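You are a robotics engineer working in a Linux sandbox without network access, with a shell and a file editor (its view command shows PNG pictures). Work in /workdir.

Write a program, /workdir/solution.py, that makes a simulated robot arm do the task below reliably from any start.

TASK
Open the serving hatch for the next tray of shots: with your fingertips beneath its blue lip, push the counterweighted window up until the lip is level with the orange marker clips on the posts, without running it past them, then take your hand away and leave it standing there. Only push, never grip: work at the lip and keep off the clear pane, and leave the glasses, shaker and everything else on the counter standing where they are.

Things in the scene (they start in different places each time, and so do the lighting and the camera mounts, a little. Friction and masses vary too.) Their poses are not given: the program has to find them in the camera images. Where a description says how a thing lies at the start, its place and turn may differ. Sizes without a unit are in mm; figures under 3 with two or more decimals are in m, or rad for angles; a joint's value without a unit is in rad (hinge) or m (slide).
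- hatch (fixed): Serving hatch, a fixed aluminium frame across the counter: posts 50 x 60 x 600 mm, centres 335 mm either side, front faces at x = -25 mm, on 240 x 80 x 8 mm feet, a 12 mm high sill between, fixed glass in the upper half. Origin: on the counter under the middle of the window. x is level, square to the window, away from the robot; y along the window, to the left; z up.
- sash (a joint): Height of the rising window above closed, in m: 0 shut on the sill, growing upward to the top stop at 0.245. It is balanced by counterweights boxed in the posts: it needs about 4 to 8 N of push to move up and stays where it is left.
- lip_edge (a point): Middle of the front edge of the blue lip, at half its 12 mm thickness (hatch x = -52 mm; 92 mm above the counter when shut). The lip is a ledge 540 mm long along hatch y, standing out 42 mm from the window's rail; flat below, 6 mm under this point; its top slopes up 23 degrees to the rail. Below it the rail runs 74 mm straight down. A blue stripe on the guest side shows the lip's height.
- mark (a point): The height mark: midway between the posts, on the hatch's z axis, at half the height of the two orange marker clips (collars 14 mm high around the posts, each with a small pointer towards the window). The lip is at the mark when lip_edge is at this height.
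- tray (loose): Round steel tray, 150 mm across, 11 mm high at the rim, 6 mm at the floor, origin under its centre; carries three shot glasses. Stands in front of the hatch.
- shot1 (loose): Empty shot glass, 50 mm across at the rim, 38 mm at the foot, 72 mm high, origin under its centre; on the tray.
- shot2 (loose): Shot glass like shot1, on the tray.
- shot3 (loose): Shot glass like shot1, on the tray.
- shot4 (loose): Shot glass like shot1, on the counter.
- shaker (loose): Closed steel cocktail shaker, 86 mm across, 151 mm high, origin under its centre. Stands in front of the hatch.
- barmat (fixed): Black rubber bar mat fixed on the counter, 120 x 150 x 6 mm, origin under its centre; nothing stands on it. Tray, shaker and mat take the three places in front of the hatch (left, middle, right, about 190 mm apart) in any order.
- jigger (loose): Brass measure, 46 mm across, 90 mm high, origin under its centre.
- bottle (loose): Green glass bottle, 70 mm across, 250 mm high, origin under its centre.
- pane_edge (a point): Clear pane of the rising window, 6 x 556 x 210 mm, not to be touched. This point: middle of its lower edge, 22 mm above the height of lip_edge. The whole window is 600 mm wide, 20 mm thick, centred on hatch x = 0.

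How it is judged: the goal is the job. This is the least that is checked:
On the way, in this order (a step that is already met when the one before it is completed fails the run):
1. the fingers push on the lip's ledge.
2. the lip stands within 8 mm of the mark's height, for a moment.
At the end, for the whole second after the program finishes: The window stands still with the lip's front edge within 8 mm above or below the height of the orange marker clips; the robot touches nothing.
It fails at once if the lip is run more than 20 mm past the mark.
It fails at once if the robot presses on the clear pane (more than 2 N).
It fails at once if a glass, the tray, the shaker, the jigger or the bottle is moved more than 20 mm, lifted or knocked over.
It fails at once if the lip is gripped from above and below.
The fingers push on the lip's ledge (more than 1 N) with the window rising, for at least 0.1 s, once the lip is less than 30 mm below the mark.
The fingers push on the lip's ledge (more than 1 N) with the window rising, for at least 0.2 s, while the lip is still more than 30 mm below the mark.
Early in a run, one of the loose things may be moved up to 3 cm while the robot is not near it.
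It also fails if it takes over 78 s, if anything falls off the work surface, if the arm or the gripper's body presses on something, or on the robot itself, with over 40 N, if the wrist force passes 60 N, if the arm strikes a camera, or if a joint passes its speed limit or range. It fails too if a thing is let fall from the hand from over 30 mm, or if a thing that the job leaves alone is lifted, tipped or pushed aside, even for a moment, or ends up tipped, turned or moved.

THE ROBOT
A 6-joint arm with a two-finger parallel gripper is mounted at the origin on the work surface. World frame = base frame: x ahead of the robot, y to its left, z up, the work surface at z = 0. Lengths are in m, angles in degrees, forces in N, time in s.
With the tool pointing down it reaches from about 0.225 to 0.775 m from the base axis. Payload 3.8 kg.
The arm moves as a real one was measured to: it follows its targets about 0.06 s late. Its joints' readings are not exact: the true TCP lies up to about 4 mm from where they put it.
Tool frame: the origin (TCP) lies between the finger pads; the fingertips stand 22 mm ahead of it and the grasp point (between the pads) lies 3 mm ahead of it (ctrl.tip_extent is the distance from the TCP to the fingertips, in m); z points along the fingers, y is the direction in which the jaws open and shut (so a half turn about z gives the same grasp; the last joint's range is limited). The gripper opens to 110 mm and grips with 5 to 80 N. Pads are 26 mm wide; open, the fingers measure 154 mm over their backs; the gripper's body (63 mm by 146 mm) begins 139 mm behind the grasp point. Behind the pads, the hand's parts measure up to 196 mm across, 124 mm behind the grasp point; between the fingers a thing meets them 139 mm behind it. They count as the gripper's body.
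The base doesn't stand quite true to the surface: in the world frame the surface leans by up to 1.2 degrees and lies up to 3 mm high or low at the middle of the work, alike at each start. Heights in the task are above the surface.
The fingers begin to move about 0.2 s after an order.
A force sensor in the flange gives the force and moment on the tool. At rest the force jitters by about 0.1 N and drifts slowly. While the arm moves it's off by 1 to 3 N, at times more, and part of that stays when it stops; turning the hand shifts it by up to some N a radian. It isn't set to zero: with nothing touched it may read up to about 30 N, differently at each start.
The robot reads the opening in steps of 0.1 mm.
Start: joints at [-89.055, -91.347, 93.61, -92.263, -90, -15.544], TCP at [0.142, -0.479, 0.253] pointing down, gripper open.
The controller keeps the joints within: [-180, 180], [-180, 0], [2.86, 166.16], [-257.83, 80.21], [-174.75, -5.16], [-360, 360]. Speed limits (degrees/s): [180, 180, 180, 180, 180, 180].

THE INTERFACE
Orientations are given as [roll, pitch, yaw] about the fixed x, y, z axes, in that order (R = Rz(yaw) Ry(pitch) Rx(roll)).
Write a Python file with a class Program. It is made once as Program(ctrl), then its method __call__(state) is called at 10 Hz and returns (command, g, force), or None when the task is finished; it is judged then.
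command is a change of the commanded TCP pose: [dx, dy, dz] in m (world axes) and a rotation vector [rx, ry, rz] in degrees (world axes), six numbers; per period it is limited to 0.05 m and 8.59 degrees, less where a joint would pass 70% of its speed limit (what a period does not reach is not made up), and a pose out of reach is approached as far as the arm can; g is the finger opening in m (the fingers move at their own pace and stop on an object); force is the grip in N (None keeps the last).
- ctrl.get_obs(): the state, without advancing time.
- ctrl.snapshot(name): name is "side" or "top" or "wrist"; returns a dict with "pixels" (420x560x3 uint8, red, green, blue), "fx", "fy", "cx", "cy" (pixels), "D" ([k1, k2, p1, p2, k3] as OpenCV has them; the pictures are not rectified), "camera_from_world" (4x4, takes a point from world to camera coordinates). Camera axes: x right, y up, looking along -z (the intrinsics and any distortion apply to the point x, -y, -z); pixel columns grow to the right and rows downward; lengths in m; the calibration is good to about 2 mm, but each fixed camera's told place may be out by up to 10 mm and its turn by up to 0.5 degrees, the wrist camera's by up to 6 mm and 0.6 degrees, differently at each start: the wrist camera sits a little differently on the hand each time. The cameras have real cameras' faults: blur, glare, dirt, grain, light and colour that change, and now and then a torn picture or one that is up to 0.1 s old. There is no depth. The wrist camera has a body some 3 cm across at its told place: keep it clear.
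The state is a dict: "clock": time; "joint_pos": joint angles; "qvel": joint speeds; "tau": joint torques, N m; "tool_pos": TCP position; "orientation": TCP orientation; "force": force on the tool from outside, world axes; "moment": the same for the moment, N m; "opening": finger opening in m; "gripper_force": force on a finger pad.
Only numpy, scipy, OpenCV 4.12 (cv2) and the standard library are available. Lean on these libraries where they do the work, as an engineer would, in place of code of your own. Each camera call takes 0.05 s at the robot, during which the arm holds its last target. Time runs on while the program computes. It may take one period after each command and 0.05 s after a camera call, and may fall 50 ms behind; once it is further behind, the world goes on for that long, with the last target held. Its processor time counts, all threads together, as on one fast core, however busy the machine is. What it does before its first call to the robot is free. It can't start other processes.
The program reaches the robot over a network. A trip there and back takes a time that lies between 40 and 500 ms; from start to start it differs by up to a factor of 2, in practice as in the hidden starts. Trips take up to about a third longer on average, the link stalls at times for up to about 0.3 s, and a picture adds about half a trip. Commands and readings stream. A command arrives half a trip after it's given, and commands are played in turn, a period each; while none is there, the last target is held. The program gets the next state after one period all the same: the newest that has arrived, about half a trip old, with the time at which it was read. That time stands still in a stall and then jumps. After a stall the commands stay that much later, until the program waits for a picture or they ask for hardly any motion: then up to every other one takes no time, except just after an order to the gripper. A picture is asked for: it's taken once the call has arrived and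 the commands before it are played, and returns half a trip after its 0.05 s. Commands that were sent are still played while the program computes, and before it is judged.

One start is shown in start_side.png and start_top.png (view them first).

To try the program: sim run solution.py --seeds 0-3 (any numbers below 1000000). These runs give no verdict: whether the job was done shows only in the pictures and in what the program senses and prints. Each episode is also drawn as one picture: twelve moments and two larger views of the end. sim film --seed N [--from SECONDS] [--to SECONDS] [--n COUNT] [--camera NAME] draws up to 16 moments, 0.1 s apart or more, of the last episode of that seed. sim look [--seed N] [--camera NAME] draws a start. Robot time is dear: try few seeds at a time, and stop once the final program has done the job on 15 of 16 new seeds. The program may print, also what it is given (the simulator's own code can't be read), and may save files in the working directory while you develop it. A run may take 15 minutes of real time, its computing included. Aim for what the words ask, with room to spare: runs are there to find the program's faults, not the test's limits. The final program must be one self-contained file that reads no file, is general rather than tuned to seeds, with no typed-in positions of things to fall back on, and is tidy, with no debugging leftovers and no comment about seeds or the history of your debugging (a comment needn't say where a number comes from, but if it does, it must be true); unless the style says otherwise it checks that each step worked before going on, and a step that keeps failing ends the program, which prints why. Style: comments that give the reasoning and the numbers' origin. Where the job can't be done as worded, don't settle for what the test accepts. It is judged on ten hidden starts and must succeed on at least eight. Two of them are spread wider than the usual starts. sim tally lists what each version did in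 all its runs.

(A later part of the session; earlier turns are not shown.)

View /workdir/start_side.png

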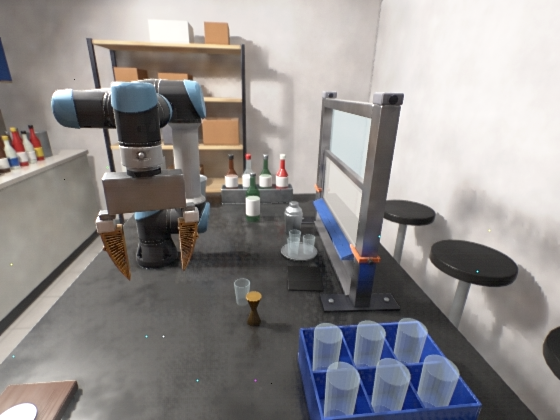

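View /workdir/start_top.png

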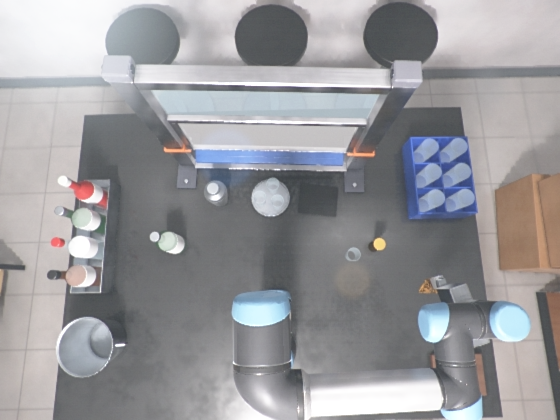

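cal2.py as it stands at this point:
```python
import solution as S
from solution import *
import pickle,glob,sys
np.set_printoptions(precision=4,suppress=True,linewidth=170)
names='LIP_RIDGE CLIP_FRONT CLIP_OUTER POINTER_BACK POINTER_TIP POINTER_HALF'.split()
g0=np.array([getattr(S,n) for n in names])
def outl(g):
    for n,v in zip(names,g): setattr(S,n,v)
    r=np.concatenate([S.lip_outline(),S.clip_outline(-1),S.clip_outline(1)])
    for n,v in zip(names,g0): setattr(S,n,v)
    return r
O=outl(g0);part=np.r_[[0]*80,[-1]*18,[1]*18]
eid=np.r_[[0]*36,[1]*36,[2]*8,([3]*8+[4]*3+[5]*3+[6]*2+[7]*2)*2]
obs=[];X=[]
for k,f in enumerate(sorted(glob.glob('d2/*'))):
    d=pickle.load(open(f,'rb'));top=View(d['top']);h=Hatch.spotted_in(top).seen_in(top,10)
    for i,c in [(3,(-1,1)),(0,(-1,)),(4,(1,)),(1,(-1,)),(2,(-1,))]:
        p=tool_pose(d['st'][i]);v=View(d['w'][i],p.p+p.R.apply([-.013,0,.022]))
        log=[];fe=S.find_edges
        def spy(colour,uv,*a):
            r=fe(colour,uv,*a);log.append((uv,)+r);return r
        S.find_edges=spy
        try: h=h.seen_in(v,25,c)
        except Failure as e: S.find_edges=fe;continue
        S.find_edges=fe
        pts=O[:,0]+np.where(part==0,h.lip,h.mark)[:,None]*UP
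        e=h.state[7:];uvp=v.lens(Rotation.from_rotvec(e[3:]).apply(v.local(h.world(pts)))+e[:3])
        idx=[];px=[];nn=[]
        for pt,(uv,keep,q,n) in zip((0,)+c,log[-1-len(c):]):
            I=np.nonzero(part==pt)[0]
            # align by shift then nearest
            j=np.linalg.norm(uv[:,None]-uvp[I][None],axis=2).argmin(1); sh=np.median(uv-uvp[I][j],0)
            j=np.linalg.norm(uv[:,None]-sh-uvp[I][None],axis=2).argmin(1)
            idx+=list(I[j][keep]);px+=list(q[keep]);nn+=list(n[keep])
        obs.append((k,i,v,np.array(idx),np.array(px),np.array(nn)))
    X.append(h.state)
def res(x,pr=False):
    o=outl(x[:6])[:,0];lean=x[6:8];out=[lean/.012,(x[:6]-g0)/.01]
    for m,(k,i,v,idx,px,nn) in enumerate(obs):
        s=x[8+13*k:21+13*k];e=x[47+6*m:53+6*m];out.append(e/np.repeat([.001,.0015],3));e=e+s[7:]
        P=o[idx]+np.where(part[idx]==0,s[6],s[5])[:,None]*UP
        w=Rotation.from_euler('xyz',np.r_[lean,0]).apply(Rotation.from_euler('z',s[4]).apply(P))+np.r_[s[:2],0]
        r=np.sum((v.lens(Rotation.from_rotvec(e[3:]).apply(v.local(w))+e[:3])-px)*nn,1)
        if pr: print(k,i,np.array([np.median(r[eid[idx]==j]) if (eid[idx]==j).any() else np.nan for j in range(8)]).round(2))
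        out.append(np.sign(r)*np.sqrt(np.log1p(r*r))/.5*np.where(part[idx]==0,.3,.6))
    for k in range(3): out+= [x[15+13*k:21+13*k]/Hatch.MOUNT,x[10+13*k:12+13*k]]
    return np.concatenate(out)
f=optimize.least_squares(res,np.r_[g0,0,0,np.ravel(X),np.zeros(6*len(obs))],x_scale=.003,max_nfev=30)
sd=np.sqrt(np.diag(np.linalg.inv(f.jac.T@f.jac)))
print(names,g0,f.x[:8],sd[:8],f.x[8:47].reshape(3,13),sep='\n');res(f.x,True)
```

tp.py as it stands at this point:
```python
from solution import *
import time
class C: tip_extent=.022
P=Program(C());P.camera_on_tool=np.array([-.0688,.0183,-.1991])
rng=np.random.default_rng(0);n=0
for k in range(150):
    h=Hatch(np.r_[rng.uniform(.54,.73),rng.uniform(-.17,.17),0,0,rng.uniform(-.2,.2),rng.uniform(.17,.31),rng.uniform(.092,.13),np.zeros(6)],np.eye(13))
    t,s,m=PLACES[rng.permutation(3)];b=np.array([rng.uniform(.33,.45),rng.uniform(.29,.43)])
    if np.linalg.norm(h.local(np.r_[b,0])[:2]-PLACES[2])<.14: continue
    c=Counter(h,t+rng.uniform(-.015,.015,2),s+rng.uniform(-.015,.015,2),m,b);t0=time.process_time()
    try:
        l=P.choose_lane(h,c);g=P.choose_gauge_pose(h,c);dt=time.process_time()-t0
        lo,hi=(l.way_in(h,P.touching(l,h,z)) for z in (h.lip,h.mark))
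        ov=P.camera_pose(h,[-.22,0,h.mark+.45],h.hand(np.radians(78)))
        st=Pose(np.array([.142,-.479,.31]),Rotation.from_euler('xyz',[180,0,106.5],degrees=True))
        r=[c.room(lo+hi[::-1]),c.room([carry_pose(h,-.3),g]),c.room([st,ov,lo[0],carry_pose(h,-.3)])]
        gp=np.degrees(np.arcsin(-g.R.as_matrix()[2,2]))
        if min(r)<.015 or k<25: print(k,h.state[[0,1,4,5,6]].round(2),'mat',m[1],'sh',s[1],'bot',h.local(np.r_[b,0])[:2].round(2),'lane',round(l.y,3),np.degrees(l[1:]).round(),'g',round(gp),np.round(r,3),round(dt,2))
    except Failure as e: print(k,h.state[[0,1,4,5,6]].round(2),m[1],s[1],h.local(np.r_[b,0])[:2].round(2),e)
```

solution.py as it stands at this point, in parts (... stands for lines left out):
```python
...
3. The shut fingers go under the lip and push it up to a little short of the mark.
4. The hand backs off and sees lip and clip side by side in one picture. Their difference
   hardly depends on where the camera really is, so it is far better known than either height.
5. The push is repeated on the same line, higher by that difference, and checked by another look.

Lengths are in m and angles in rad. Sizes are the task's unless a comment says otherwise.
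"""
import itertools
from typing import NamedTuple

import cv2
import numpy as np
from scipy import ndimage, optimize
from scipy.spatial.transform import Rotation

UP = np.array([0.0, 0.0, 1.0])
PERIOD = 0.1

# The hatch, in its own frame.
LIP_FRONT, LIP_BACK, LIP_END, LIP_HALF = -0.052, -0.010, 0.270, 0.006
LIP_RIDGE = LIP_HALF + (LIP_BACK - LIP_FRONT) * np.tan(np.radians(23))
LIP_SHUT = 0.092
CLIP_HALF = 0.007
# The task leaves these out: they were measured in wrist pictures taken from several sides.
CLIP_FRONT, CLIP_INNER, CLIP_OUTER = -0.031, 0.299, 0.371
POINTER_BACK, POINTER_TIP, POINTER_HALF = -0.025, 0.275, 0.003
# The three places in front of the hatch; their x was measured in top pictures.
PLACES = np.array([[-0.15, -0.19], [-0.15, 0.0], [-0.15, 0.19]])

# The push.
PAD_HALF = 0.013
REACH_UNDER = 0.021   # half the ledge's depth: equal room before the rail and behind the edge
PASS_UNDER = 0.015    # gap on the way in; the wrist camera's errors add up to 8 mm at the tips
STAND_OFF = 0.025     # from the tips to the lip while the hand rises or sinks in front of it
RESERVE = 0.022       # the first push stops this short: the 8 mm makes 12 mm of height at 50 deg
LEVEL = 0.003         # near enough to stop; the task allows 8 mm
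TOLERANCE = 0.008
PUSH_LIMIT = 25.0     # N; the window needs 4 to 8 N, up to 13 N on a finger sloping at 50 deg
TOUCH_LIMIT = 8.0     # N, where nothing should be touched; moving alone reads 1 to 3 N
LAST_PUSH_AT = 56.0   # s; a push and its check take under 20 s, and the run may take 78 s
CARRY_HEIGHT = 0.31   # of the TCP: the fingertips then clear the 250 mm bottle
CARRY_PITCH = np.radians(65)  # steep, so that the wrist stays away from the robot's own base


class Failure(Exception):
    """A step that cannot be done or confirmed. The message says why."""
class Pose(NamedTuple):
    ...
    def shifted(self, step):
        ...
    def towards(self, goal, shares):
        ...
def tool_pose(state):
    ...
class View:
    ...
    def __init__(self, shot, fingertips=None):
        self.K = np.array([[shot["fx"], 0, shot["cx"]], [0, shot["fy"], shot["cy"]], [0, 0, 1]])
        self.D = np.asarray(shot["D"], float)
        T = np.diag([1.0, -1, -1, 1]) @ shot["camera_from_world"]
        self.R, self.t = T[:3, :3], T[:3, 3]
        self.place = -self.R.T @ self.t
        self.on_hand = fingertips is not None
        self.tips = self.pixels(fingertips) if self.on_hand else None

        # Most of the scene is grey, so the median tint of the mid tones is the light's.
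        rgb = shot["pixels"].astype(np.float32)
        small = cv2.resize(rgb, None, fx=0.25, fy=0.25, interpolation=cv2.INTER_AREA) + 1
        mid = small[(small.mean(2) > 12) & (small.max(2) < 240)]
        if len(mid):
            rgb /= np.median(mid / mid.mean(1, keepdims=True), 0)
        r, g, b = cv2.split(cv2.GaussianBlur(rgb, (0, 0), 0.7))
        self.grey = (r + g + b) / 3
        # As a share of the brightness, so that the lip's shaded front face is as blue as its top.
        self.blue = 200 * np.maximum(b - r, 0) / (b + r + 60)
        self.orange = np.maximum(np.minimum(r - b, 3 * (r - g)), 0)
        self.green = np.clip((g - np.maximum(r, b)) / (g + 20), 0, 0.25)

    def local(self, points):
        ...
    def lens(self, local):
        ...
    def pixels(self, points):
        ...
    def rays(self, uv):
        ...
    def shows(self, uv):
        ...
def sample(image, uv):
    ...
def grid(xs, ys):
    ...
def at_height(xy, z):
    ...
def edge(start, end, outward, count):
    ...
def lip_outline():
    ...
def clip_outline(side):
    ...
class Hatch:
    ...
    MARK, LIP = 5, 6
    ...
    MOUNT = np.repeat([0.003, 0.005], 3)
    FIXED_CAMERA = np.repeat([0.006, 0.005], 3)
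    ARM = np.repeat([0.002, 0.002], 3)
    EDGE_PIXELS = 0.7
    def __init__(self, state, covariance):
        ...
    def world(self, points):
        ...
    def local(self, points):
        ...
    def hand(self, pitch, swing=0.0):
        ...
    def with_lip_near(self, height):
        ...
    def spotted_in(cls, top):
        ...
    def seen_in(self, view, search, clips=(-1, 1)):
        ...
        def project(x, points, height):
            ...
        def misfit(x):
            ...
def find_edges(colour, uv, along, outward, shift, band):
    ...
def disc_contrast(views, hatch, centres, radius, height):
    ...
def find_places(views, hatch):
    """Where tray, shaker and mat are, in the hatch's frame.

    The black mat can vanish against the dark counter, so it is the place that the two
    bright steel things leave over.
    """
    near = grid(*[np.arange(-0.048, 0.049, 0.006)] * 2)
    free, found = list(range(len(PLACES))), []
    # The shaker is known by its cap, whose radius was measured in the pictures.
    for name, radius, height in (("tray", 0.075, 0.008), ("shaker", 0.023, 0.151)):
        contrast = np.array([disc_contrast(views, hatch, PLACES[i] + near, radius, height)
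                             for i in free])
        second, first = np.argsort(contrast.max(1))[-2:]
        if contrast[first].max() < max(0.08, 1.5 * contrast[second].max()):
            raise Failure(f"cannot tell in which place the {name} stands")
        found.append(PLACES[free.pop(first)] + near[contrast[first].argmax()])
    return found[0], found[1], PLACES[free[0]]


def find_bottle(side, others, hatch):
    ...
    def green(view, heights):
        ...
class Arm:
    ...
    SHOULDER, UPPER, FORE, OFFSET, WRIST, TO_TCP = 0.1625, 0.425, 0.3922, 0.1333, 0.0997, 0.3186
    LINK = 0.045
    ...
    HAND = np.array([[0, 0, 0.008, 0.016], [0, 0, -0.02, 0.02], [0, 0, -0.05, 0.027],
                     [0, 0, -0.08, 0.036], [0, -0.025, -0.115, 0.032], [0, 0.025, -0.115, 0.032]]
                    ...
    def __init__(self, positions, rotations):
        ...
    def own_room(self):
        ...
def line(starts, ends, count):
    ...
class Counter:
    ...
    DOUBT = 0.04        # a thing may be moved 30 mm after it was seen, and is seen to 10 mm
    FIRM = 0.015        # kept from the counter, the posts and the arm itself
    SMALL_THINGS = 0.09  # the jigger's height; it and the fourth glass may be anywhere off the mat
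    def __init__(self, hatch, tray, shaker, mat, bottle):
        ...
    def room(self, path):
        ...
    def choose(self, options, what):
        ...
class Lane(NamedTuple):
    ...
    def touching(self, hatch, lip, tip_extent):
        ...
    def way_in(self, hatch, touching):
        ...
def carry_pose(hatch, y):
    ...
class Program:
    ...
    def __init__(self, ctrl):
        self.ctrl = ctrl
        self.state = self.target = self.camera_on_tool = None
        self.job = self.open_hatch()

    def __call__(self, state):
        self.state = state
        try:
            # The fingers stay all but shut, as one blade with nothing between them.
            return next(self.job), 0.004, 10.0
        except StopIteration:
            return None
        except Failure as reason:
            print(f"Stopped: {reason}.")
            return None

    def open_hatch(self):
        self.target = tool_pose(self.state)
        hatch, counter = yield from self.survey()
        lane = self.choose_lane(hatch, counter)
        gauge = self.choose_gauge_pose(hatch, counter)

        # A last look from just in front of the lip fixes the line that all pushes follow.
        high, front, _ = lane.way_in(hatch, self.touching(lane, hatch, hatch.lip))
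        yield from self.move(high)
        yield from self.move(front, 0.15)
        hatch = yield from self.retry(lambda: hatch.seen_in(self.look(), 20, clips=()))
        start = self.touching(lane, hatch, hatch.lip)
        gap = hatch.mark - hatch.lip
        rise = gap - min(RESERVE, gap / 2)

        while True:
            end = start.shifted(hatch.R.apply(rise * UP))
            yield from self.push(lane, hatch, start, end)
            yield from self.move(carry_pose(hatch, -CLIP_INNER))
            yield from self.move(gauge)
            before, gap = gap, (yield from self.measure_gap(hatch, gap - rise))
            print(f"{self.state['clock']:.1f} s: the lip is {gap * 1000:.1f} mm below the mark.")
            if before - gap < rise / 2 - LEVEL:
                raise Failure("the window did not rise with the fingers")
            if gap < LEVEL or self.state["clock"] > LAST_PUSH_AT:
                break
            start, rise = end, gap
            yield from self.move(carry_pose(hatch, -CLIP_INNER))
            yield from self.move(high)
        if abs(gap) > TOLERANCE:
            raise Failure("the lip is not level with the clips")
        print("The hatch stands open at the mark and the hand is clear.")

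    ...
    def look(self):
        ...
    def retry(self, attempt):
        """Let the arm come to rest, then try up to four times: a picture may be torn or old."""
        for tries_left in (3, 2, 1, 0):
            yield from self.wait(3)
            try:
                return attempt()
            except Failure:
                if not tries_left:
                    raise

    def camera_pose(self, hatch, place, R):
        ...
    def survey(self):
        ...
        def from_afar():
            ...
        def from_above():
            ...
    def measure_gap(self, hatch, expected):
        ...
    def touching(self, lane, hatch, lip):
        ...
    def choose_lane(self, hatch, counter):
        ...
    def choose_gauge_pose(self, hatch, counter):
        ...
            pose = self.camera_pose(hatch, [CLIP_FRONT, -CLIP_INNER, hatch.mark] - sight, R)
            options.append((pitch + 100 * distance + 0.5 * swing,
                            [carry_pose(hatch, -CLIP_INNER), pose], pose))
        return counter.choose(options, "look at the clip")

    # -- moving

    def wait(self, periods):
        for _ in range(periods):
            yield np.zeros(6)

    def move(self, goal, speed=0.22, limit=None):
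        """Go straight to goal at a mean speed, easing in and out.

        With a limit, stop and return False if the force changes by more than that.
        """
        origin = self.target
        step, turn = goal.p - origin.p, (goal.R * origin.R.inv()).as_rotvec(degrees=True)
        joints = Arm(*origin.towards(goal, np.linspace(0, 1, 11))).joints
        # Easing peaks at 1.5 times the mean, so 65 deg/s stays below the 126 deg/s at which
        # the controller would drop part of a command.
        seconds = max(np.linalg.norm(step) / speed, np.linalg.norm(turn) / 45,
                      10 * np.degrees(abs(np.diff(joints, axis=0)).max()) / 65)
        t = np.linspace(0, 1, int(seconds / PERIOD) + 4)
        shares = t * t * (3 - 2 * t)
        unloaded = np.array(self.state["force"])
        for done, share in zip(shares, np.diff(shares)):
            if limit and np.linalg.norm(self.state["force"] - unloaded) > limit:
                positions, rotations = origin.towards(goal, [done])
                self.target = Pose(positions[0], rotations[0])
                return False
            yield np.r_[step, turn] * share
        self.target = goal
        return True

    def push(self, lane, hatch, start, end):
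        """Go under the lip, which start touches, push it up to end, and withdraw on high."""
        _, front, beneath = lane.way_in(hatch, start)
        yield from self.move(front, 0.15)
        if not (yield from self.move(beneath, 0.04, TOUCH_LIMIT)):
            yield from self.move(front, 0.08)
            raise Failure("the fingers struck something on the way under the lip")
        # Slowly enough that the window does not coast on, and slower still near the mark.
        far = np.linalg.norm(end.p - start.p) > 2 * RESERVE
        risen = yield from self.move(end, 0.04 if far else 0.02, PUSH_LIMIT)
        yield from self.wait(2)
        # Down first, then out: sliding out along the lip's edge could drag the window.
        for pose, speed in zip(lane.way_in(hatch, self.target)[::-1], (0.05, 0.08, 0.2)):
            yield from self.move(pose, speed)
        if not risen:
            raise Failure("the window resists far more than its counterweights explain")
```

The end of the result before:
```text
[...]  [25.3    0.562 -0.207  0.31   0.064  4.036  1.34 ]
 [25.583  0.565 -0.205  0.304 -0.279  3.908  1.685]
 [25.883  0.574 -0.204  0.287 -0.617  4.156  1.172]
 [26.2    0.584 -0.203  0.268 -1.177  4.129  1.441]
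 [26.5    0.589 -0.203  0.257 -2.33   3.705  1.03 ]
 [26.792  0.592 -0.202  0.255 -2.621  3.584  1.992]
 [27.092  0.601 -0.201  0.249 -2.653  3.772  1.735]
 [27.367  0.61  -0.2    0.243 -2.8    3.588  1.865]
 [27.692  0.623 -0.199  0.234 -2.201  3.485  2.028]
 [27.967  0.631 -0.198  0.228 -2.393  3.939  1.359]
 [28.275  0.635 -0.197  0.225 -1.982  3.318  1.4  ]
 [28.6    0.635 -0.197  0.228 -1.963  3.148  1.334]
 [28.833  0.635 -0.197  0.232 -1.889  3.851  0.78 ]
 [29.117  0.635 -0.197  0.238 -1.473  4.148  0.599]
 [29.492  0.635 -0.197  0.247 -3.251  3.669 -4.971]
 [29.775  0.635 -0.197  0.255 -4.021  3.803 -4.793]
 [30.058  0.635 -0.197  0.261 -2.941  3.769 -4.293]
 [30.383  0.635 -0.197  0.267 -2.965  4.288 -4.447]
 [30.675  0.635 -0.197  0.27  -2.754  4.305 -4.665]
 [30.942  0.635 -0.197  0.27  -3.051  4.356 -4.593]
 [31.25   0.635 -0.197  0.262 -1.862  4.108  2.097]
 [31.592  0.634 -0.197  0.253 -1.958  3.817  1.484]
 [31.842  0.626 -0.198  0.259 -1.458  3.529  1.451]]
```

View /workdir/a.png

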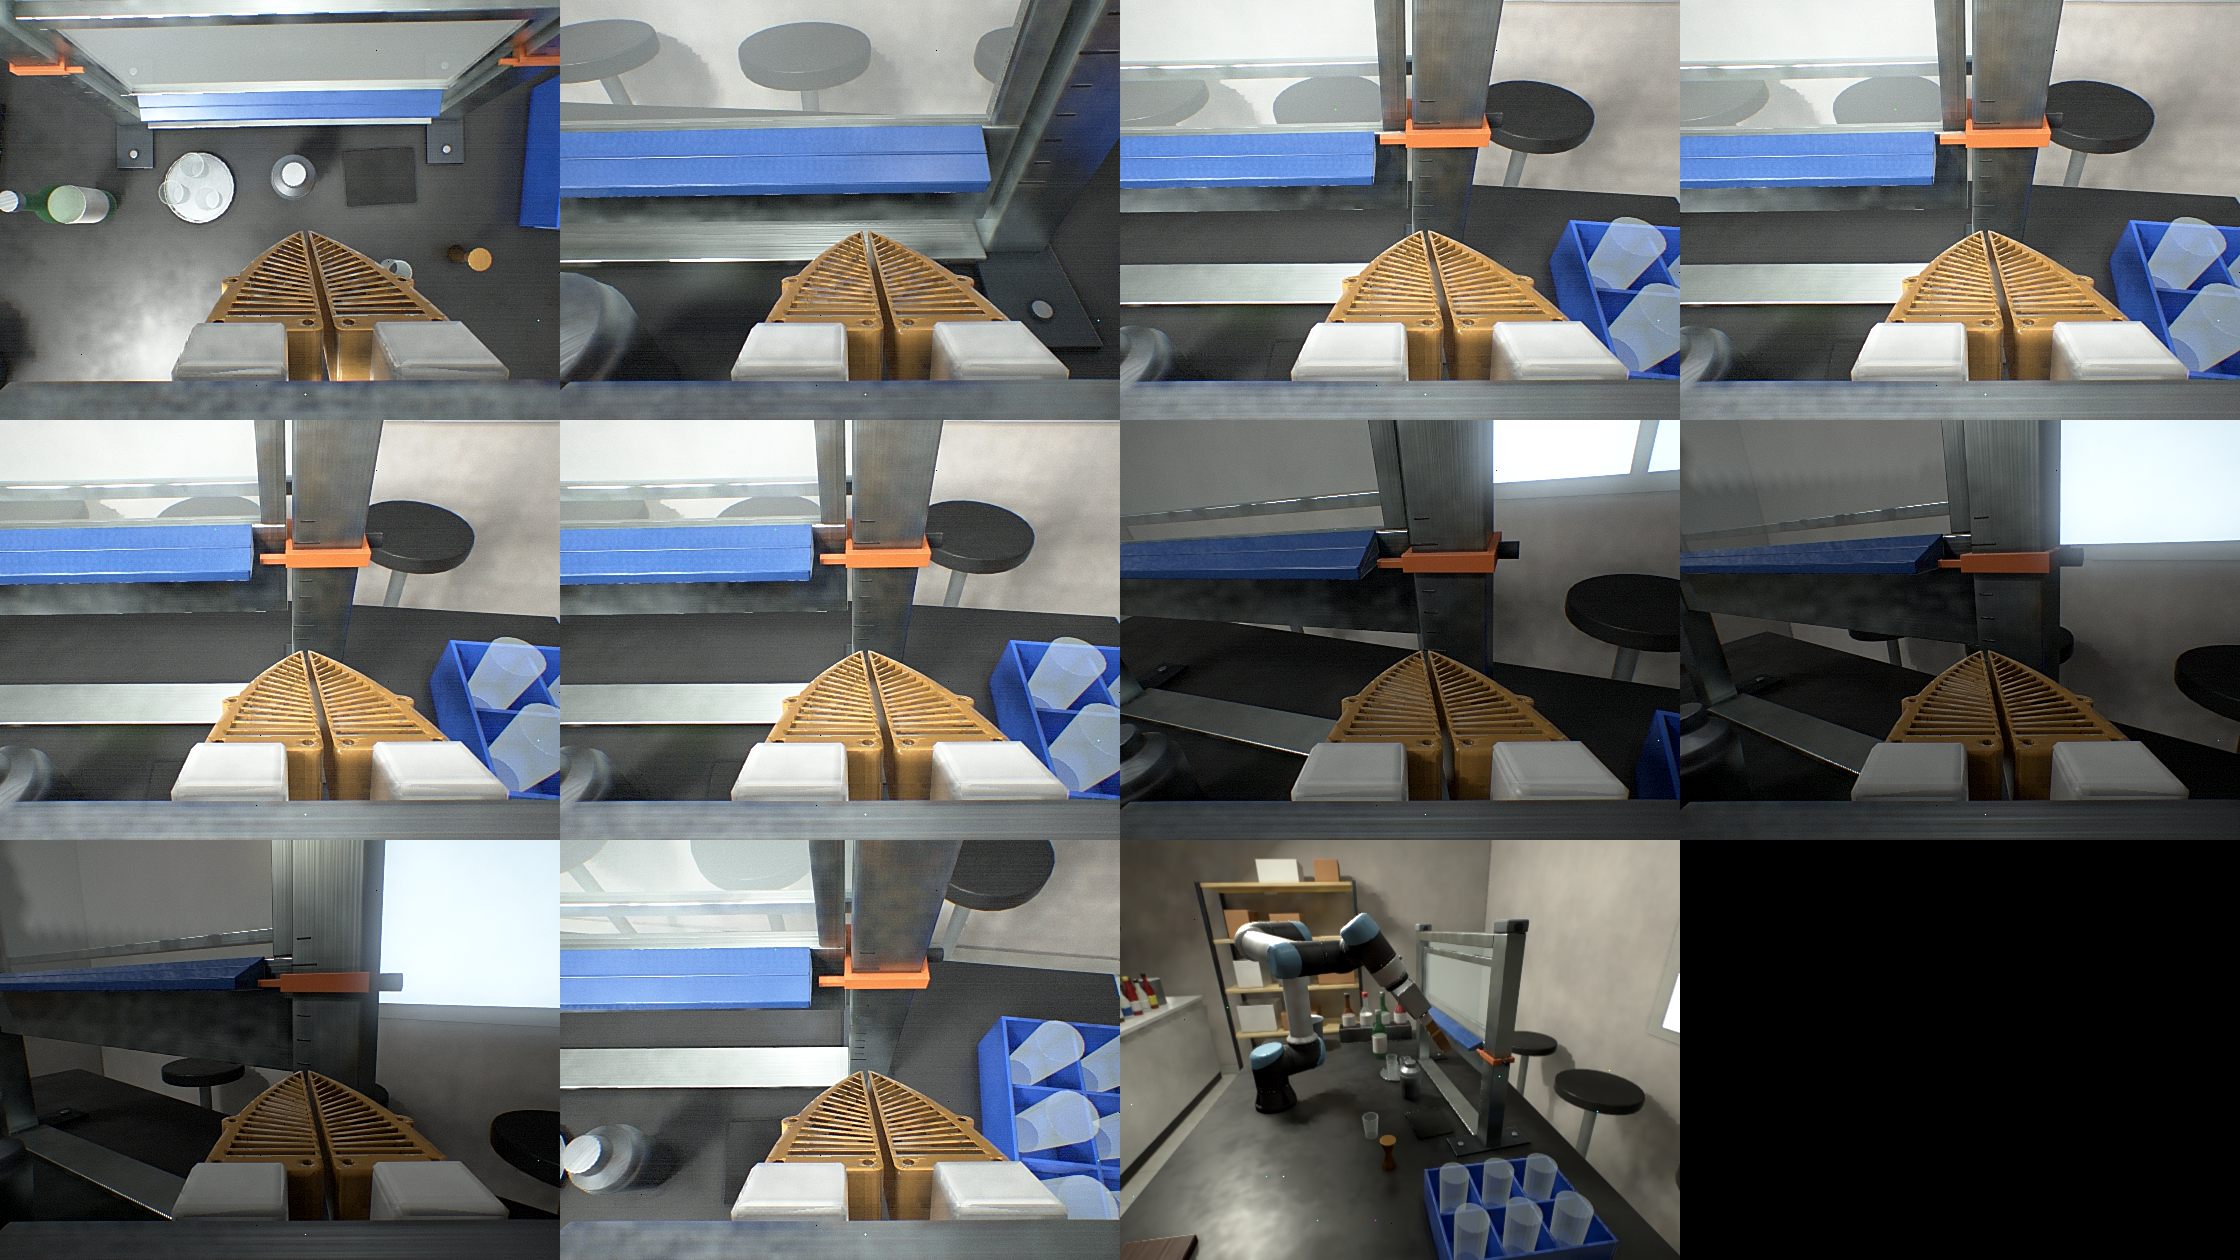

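```bash
cd /workdir; python3 - <<'E'
s=open('cal2.py').read()
a=s.index("for k,f in enumerate");b=s.index("        log=[];fe")
s=s[:a]+'''for k,f in enumerate(['d3/0.0093.pkl','d3/0.0240.pkl']):
    d=pickle.load(open(f,'rb'));h=Hatch(d['h'],d['cov']);h=h.with_lip_near(h.mark)
    for i,(n_,sh,st) in enumerate(d['log']):
        if i<7 or n_!='wrist': continue
        c=(-1,);p=tool_pose(st);v=View(sh,p.p+p.R.apply([-.013,0,.022]))
        try: hh=Hatch(d['h'],d['cov']).with_lip_near(h.mark).seen_in(v,30,c);print(k,i,'pitch %.0f gap %.2f'%(np.degrees(np.arcsin(-p.R.as_matrix()[2,2])),1000*(hh.mark-hh.lip)))
        except Failure as e: print(e)
'''+s[b:]
s=s.replace('x[47+6*m:53+6*m]','x[34+6*m:40+6*m]').replace('range(3)','range(2)').replace('f.x[8:47].reshape(3,13)','f.x[8:34].reshape(2,13)')
open('cal3.py','w').write(s)
E
python3 cal3.py
cat > v2.py <<'E'
import pickle,cv2,numpy as np
d=pickle.load(open('d3/0.0093.pkl','rb'));L=d['log']
f=lambda i,g:cv2.resize((255*(L[i][1]['pixels'][90:180,190:400,::-1]/255)**g).astype('uint8'),None,fx=7,fy=7,interpolation=cv2.INTER_CUBIC)
cv2.imwrite('a.png',np.vstack([f(7,1),f(9,.6),f(11,.6)]))
E
python3 v2.py
```

View /workdir/a.png

```text
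0 7 pitch 35 gap 0.33
0 8 pitch 35 gap 0.34
0 9 pitch 19 gap 0.32
0 10 pitch 7 gap -0.05
0 11 pitch 0 gap -0.09
0 12 pitch 55 gap -0.05
1 7 pitch 35 gap 0.09
1 8 pitch 35 gap 0.12
1 9 pitch 19 gap -0.08
1 10 pitch 7 gap -0.11
1 11 pitch 55 gap 0.18
['LIP_RIDGE', 'CLIP_FRONT', 'CLIP_OUTER', 'POINTER_BACK', 'POINTER_TIP', 'POINTER_HALF']
[ 0.0238 -0.031   0.371  -0.025   0.275   0.003 ]
[ 0.0218 -0.0319  0.371  -0.025   0.2762  0.0031 -0.015  -0.0043]
[0.0005 0.0006 0.0008 0.0006 0.0004 0.0001 0.0034 0.01  ]
[[ 0.6693 -0.0079 -0.     -0.      0.1146  0.2797  0.2805 -0.0001  0.0011 -0.0017 -0.0016 -0.0002 -0.0051]
 [ 0.653   0.0749  0.      0.     -0.0921  0.1896  0.1904  0.0015  0.0017  0.0014 -0.002   0.0054  0.0017]]
0 7 [-0.03 -0.11 -0.18 -0.19  0.1  -0.57 -0.01  0.05]
0 8 [-0.01 -0.11 -0.2  -0.16  0.08 -0.34  0.02  0.1 ]
0 9 [-0.06  0.   -0.96 -0.03  0.27  0.12  0.1   0.46]
0 10 [ 0.01  0.02 -0.55 -0.14 -0.06  0.27 -0.66   nan]
0 11 [-0.29 -0.17 -0.82 -0.21  0.09 -0.29   nan   nan]
0 12 [-0.4   0.02  0.26 -0.04  0.08 -0.45  0.14 -0.06]
1 7 [ 0.13  0.1   0.43  0.08  0.03  0.21 -0.01 -0.22]
1 8 [ 0.13  0.06  0.52  0.02  0.06  0.19  0.14 -0.15]
1 9 [ 0.19  0.17 -0.52 -0.09  0.03  0.1  -0.14  0.1 ]
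1 10 [ 0.3   0.34 -0.49 -0.19 -0.07 -0.23 -0.62   nan]
1 11 [-0.25  0.14  0.46  0.15  0.14  0.44 -0.05 -0.35]
```

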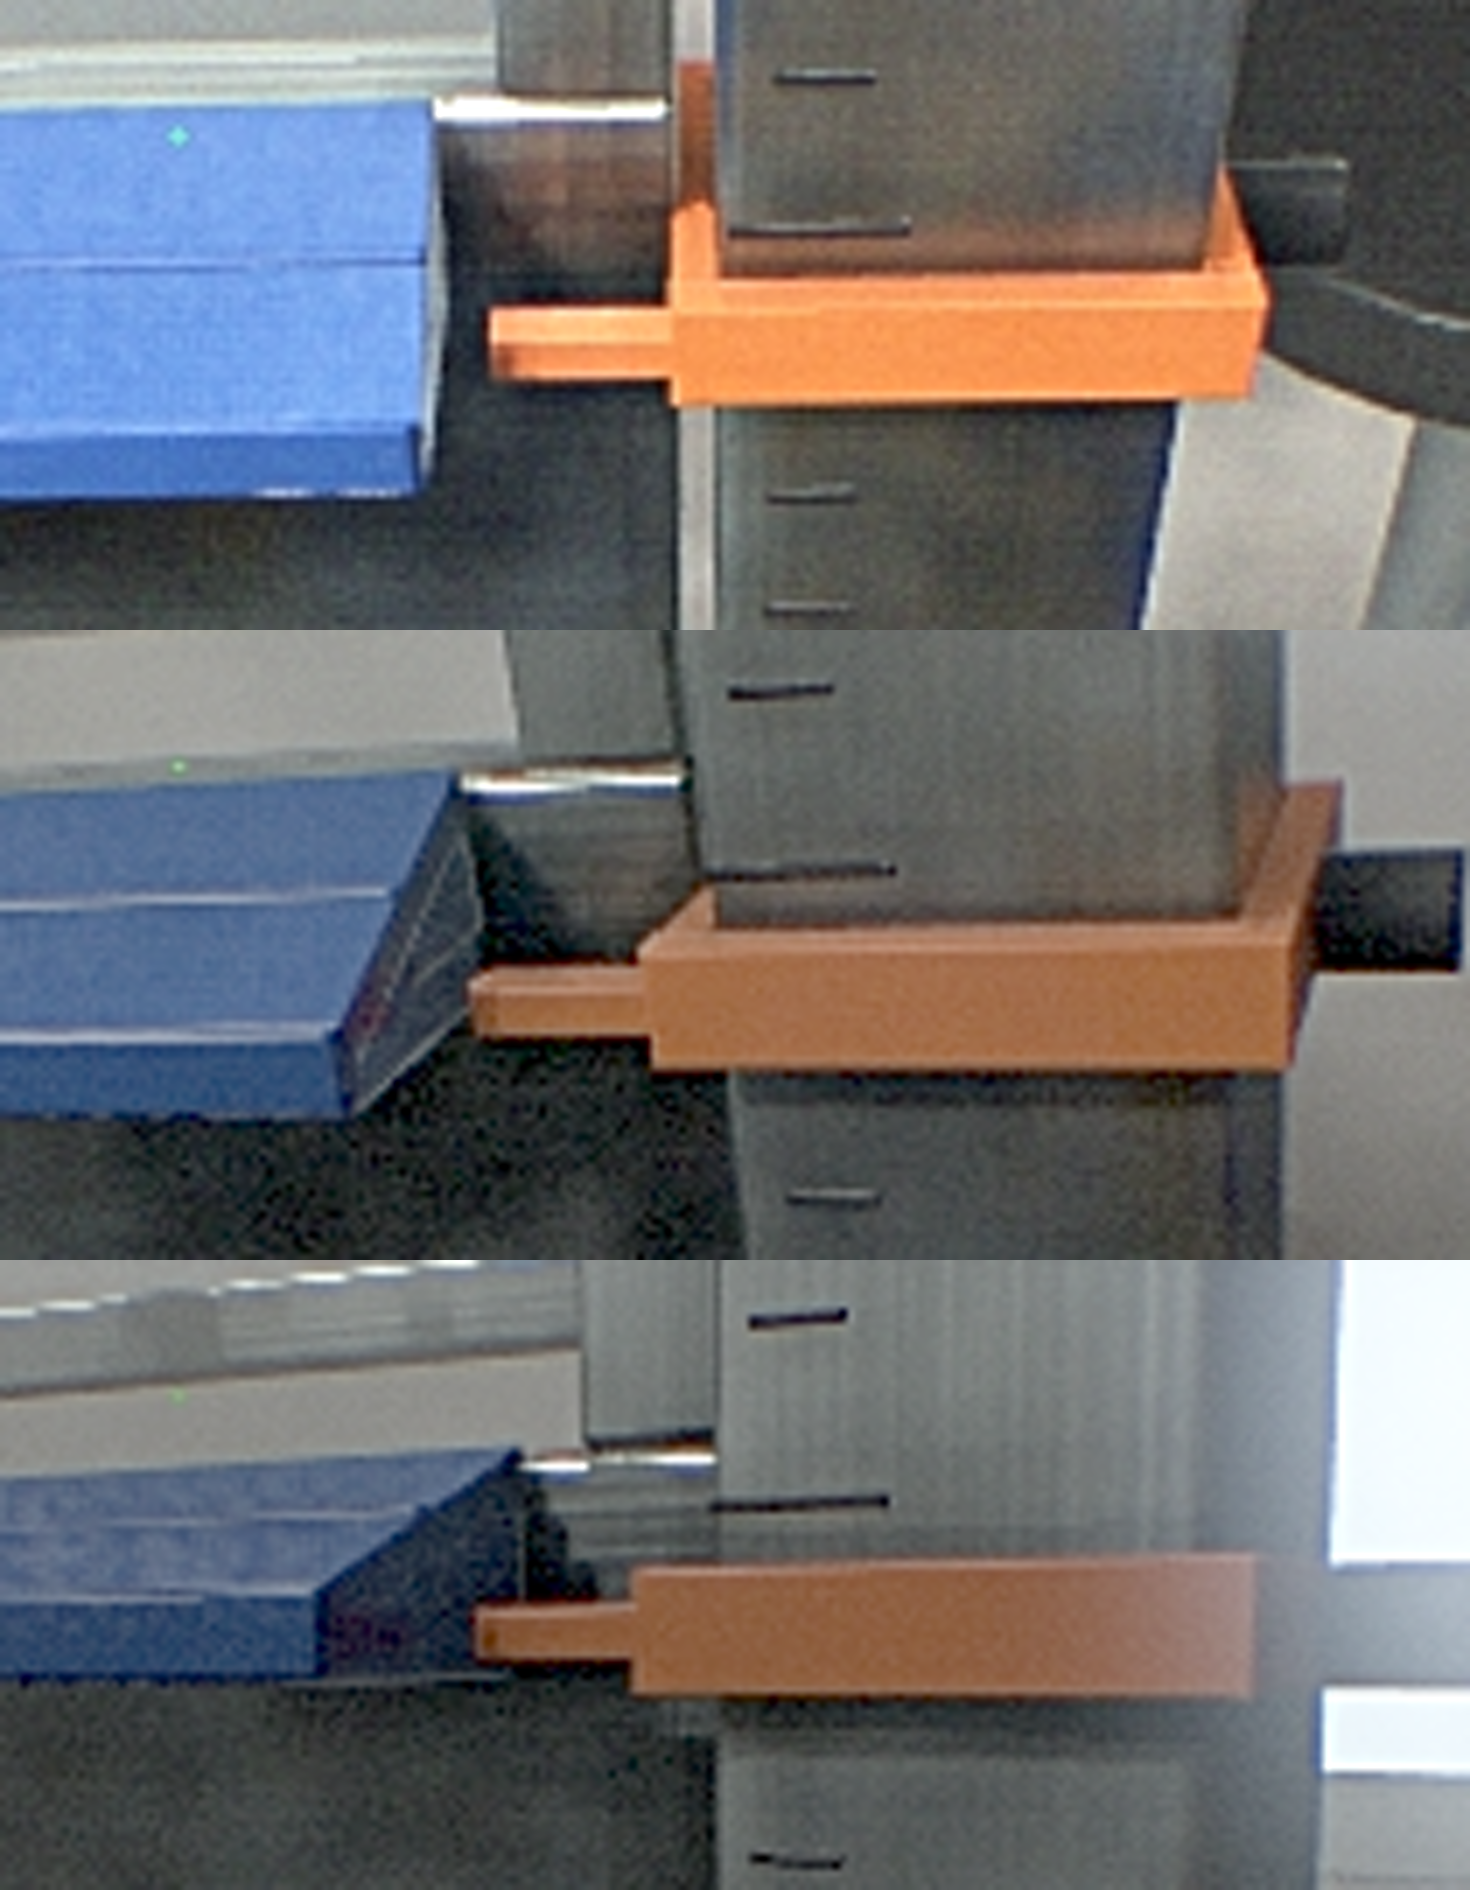

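```bash
cd /workdir; python3 - <<'E'
s=open('solution.py').read()
def rep(a,b):
    global s
    assert s.count(a)==1,a
    s=s.replace(a,b)
rep("LIP_RIDGE = LIP_HALF + (LIP_BACK - LIP_FRONT) * np.tan(np.radians(23))\n","")
rep("CLIP_FRONT, CLIP_INNER, CLIP_OUTER = -0.031,","LIP_RIDGE = 0.022  # where the blue slope ends at the rail, above lip_edge\nCLIP_FRONT, CLIP_INNER, CLIP_OUTER = -0.0315,")
rep("-0.025, 0.275, 0.003","-0.025, 0.276, 0.003")
rep("""# The three places in front of the hatch; their x was measured in top pictures.
PLACES = np.array([[-0.15, -0.19], [-0.15, 0.0], [-0.15, 0.19]])
""","""PLACES = (-0.19, 0.0, 0.19)  # y of the three places that tray, shaker and mat share out
""")
rep("self.grey = (r + g + b) / 3","self.white = cv2.min(cv2.min(r, g), b)  # bright on steel, dark on the brass jigger")
s=s.replace("self.grey","self.white").replace("view.grey","view.white")
rep("""    near = grid(*[np.arange(-0.048, 0.049, 0.006)] * 2)
    free, found = list(range(len(PLACES))), []""","""    # A thing is sought up to 50 mm aside from its place, in a strip that begins where the
    # shaker would just clear the lip.
    near = grid(np.arange(-0.21, -0.095, 0.006), np.arange(-0.048, 0.049, 0.006))
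    free, found = [np.array([0, y]) for y in PLACES], []""")
rep("""disc_contrast(views, hatch, PLACES[i] + near, radius, height)
                             for i in free])""","""disc_contrast(views, hatch, place + near, radius, height)
                             for place in free])""")
rep("""        found.append(PLACES[free.pop(first)] + near[contrast[first].argmax()])
    return found[0], found[1], PLACES[free[0]]""","""        found.append(free.pop(first) + near[contrast[first].argmax()])
    tray, shaker = found
    return tray, shaker, np.array([(tray[0] + shaker[0]) / 2, free[0][1]])""")
rep("import itertools\n","import itertools\nfrom collections import deque\n")
rep("""        self.job = self.open_hatch()
""","""        self.forces = deque(maxlen=3)
        self.job = self.open_hatch()
""")
rep("""        self.state = state
""","""        self.state = state
        self.forces.append(np.array(state["force"]))
""")
rep("""unloaded = np.array(self.state["force"])""","unloaded = self.force()")
rep("""np.linalg.norm(self.state["force"] - unloaded)""","np.linalg.norm(self.force() - unloaded)")
rep("""    def wait(self""","""    def force(self):
        \"\"\"The median of the last three readings, since a moving arm gives single spikes.\"\"\"
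        return np.median(self.forces, 0)

    def wait(self""")
rep("""        yield from self.move(front, 0.15)
        if not (yield from self.move(beneath, 0.04, TOUCH_LIMIT)):
            yield from self.move(front, 0.08)
            raise Failure("the fingers struck something on the way under the lip")
""","""        yield from self.move(front, 0.15)
        # A second, slower try tells a real obstacle from the force sensor's errors.
        for speed in (0.04, 0.02):
            yield from self.wait(3)
            if (yield from self.move(beneath, speed, TOUCH_LIMIT)):
                break
            yield from self.move(front, 0.08)
        else:
            raise Failure("the fingers keep meeting something on the way under the lip")
""")
rep("""            yield from self.wait(3)
            try:""","""            yield from self.wait(4)
            try:""")
rep("""        if abs(gap) > TOLERANCE:""","""
        yield from self.move(carry_pose(hatch, -CLIP_INNER).shifted(hatch.R.apply([-0.06, 0, 0.08])))
        if abs(gap) > TOLERANCE:""")
rep("LAST_PUSH_AT = 56.0 ","LAST_PUSH_AT = 54.0 ")
open('solution.py','w').write(s)
E
sed -i 's/PLACES\[rng.permutation(3)\]/np.c_[[-.15]*3,PLACES][rng.permutation(3)]/; s/-PLACES\[2\]/-[-.15,.19]/' tp.py
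(cat solution.py; echo EXTRA=False; cat hook.py) > dev.py; sim run dev.py --seeds 4-11
```

```text
seed 4: ran (46.38 s, 0.57 s of it while the program computed)
  peaks (forces smoothed over 0.04 s; joint_speed as a share of its limit): {'wrist_N': 7.59, 'joint_speed': 0.4}
  printed:
    hatch [ 0.7124  0.0793 -0.0032  0.0018 -0.0915  0.2702  0.1222] mat 0.19 sh [-0.15  -0.006] bottle [-0.34  0.23] lane 0.24 [50. 20.] room 0.022
    push t=10.0 lip 0.1272 rise 0.1240
    24.8 s: the lip is 28.0 mm below the mark.
    push t=28.9 lip 0.1272 rise 0.0280
    42.8 s: the lip is 0.4 mm below the mark.
    The hatch stands open at the mark and the hand is clear.
    log -0.0536
seed 5: ran (48.0 s, 0.75 s of it while the program computed)
  peaks (forces smoothed over 0.04 s; joint_speed as a share of its limit): {'wrist_N': 6.36, 'joint_speed': 0.37}
  printed:
    hatch [ 0.6761  0.1326  0.0001 -0.0002 -0.0448  0.2192  0.0851] mat 0.19 sh [-0.144 -0.178] bottle [-0.334  0.26 ] lane 0.165 [45.  0.] room 0.007
    push t=11.1 lip 0.0889 rise 0.1097
    25.8 s: the lip is 22.4 mm below the mark.
    push t=30.0 lip 0.0889 rise 0.0224
    43.7 s: the lip is -0.4 mm below the mark.
    The hatch stands open at the mark and the hand is clear.
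    log 0.0255
seed 6: ran (41.37 s, 0.59 s of it while the program computed)
  peaks (forces smoothed over 0.04 s; joint_speed as a share of its limit): {'wrist_N': 6.48, 'joint_speed': 0.33}
  printed:
    hatch [ 0.5941 -0.0734  0.0002 -0.0019 -0.0145  0.2652  0.1238] mat 0.0 sh [-0.138 -0.19 ] bottle [-0.19  0.41] lane 0.0 [35.  0.] room 0.039
    push t=9.8 lip 0.1253 rise 0.1188
    23.0 s: the lip is 24.1 mm below the mark.
    push t=25.9 lip 0.1253 rise 0.0241
    38.3 s: the lip is 0.2 mm below the mark.
    The hatch stands open at the mark and the hand is clear.
    log -0.0419
seed 7: ran (44.12 s, 0.42 s of it while the program computed)
  peaks (forces smoothed over 0.04 s; joint_speed as a share of its limit): {'wrist_N': 5.49, 'joint_speed': 0.34}
  printed:
    hatch [ 0.6505  0.0638 -0.0035 -0.0026 -0.049   0.1657  0.1269] mat -0.19 sh [-0.15   0.006] bottle [-0.28   0.332] lane -0.19 [35.  0.] room 0.042
    push t=10.7 lip 0.1267 rise 0.0194
    23.1 s: the lip is 23.1 mm below the mark.
    push t=25.8 lip 0.1267 rise 0.0231
    39.4 s: the lip is -0.3 mm below the mark.
    The hatch stands open at the mark and the hand is clear.
    log -0.0622
seed 8: ran (42.7 s, 0.55 s of it while the program computed)
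  peaks (forces smoothed over 0.04 s; joint_speed as a share of its limit): {'wrist_N': 5.53, 'joint_speed': 0.35}
  printed:
    hatch [ 0.6562  0.0492  0.0004 -0.0026  0.0764  0.2278  0.0907] mat 0.0 sh [-0.156  0.184] bottle [-0.244  0.296] lane 0.025 [40. 10.] room 0.024
    push t=9.8 lip 0.0928 rise 0.1139
    23.2 s: the lip is 25.2 mm below the mark.
    push t=26.3 lip 0.0928 rise 0.0252
    39.0 s: the lip is 0.4 mm below the mark.
    The hatch stands open at the mark and the hand is clear.
    log -0.0565
seed 9: ran (42.56 s, 0.42 s of it while the program computed)
  peaks (forces smoothed over 0.04 s; joint_speed as a share of its limit): {'wrist_N': 5.18, 'joint_speed': 0.35}
  printed:
    hatch [ 0.6473 -0.1001 -0.0074 -0.0044  0.0765  0.2914  0.0917] mat 0.0 sh [-0.144 -0.19 ] bottle [-0.214  0.458] lane 0.0 [35.  0.] room 0.023
    push t=9.6 lip 0.0917 rise 0.1770
    24.2 s: the lip is 22.0 mm below the mark.
    push t=27.2 lip 0.0917 rise 0.0220
    39.4 s: the lip is 0.2 mm below the mark.
    The hatch stands open at the mark and the hand is clear.
    log 0.0018
seed 10: ran (45.38 s, 0.34 s of it while the program computed)
  peaks (forces smoothed over 0.04 s; joint_speed as a share of its limit): {'wrist_N': 5.56, 'joint_speed': 0.42}
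  printed:
    hatch [ 0.6377  0.04   -0.002   0.0039 -0.0751  0.2585  0.1057] mat 0.19 sh [-0.15  -0.184] bottle [-0.25   0.362] lane 0.165 [35.  0.] room 0.031
    push t=10.0 lip 0.1080 rise 0.1296
    24.4 s: the lip is 29.8 mm below the mark.
    push t=28.2 lip 0.1080 rise 0.0298
    42.0 s: the lip is 0.2 mm below the mark.
    The hatch stands open at the mark and the hand is clear.
    log -0.0462
seed 11: ran (47.43 s, 0.42 s of it while the program computed)
  peaks (forces smoothed over 0.04 s; joint_speed as a share of its limit): {'wrist_N': 4.55, 'joint_speed': 0.41}
  printed:
      fail: the lip's outline cannot be made out
    hatch [ 0.697  -0.1101 -0.0066 -0.0022 -0.1026  0.1737  0.1331] mat 0.19 sh [-0.15   0.012] bottle [-0.394  0.392] lane 0.19 [35.  0.] room 0.030
    push t=10.7 lip 0.1353 rise 0.0202
    24.3 s: the lip is 30.0 mm below the mark.
    push t=28.5 lip 0.1353 rise 0.0300
    43.4 s: the lip is 0.4 mm below the mark.
    The hatch stands open at the mark and the hand is clear.
    log -0.0393
seed 4 drawn, picture: /workdir/pics/film_21_4.png
seed 5 drawn, picture: /workdir/pics/film_21_5.png
seed 6 drawn, picture: /workdir/pics/film_21_6.png
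seed 7 drawn, picture: /workdir/pics/film_21_7.png
seed 8 drawn, picture: /workdir/pics/film_21_8.png
seed 9 drawn, picture: /workdir/pics/film_21_9.png
seed 10 drawn, picture: /workdir/pics/film_21_10.png
seed 11 drawn, picture: /workdir/pics/film_21_11.png
8 run
```

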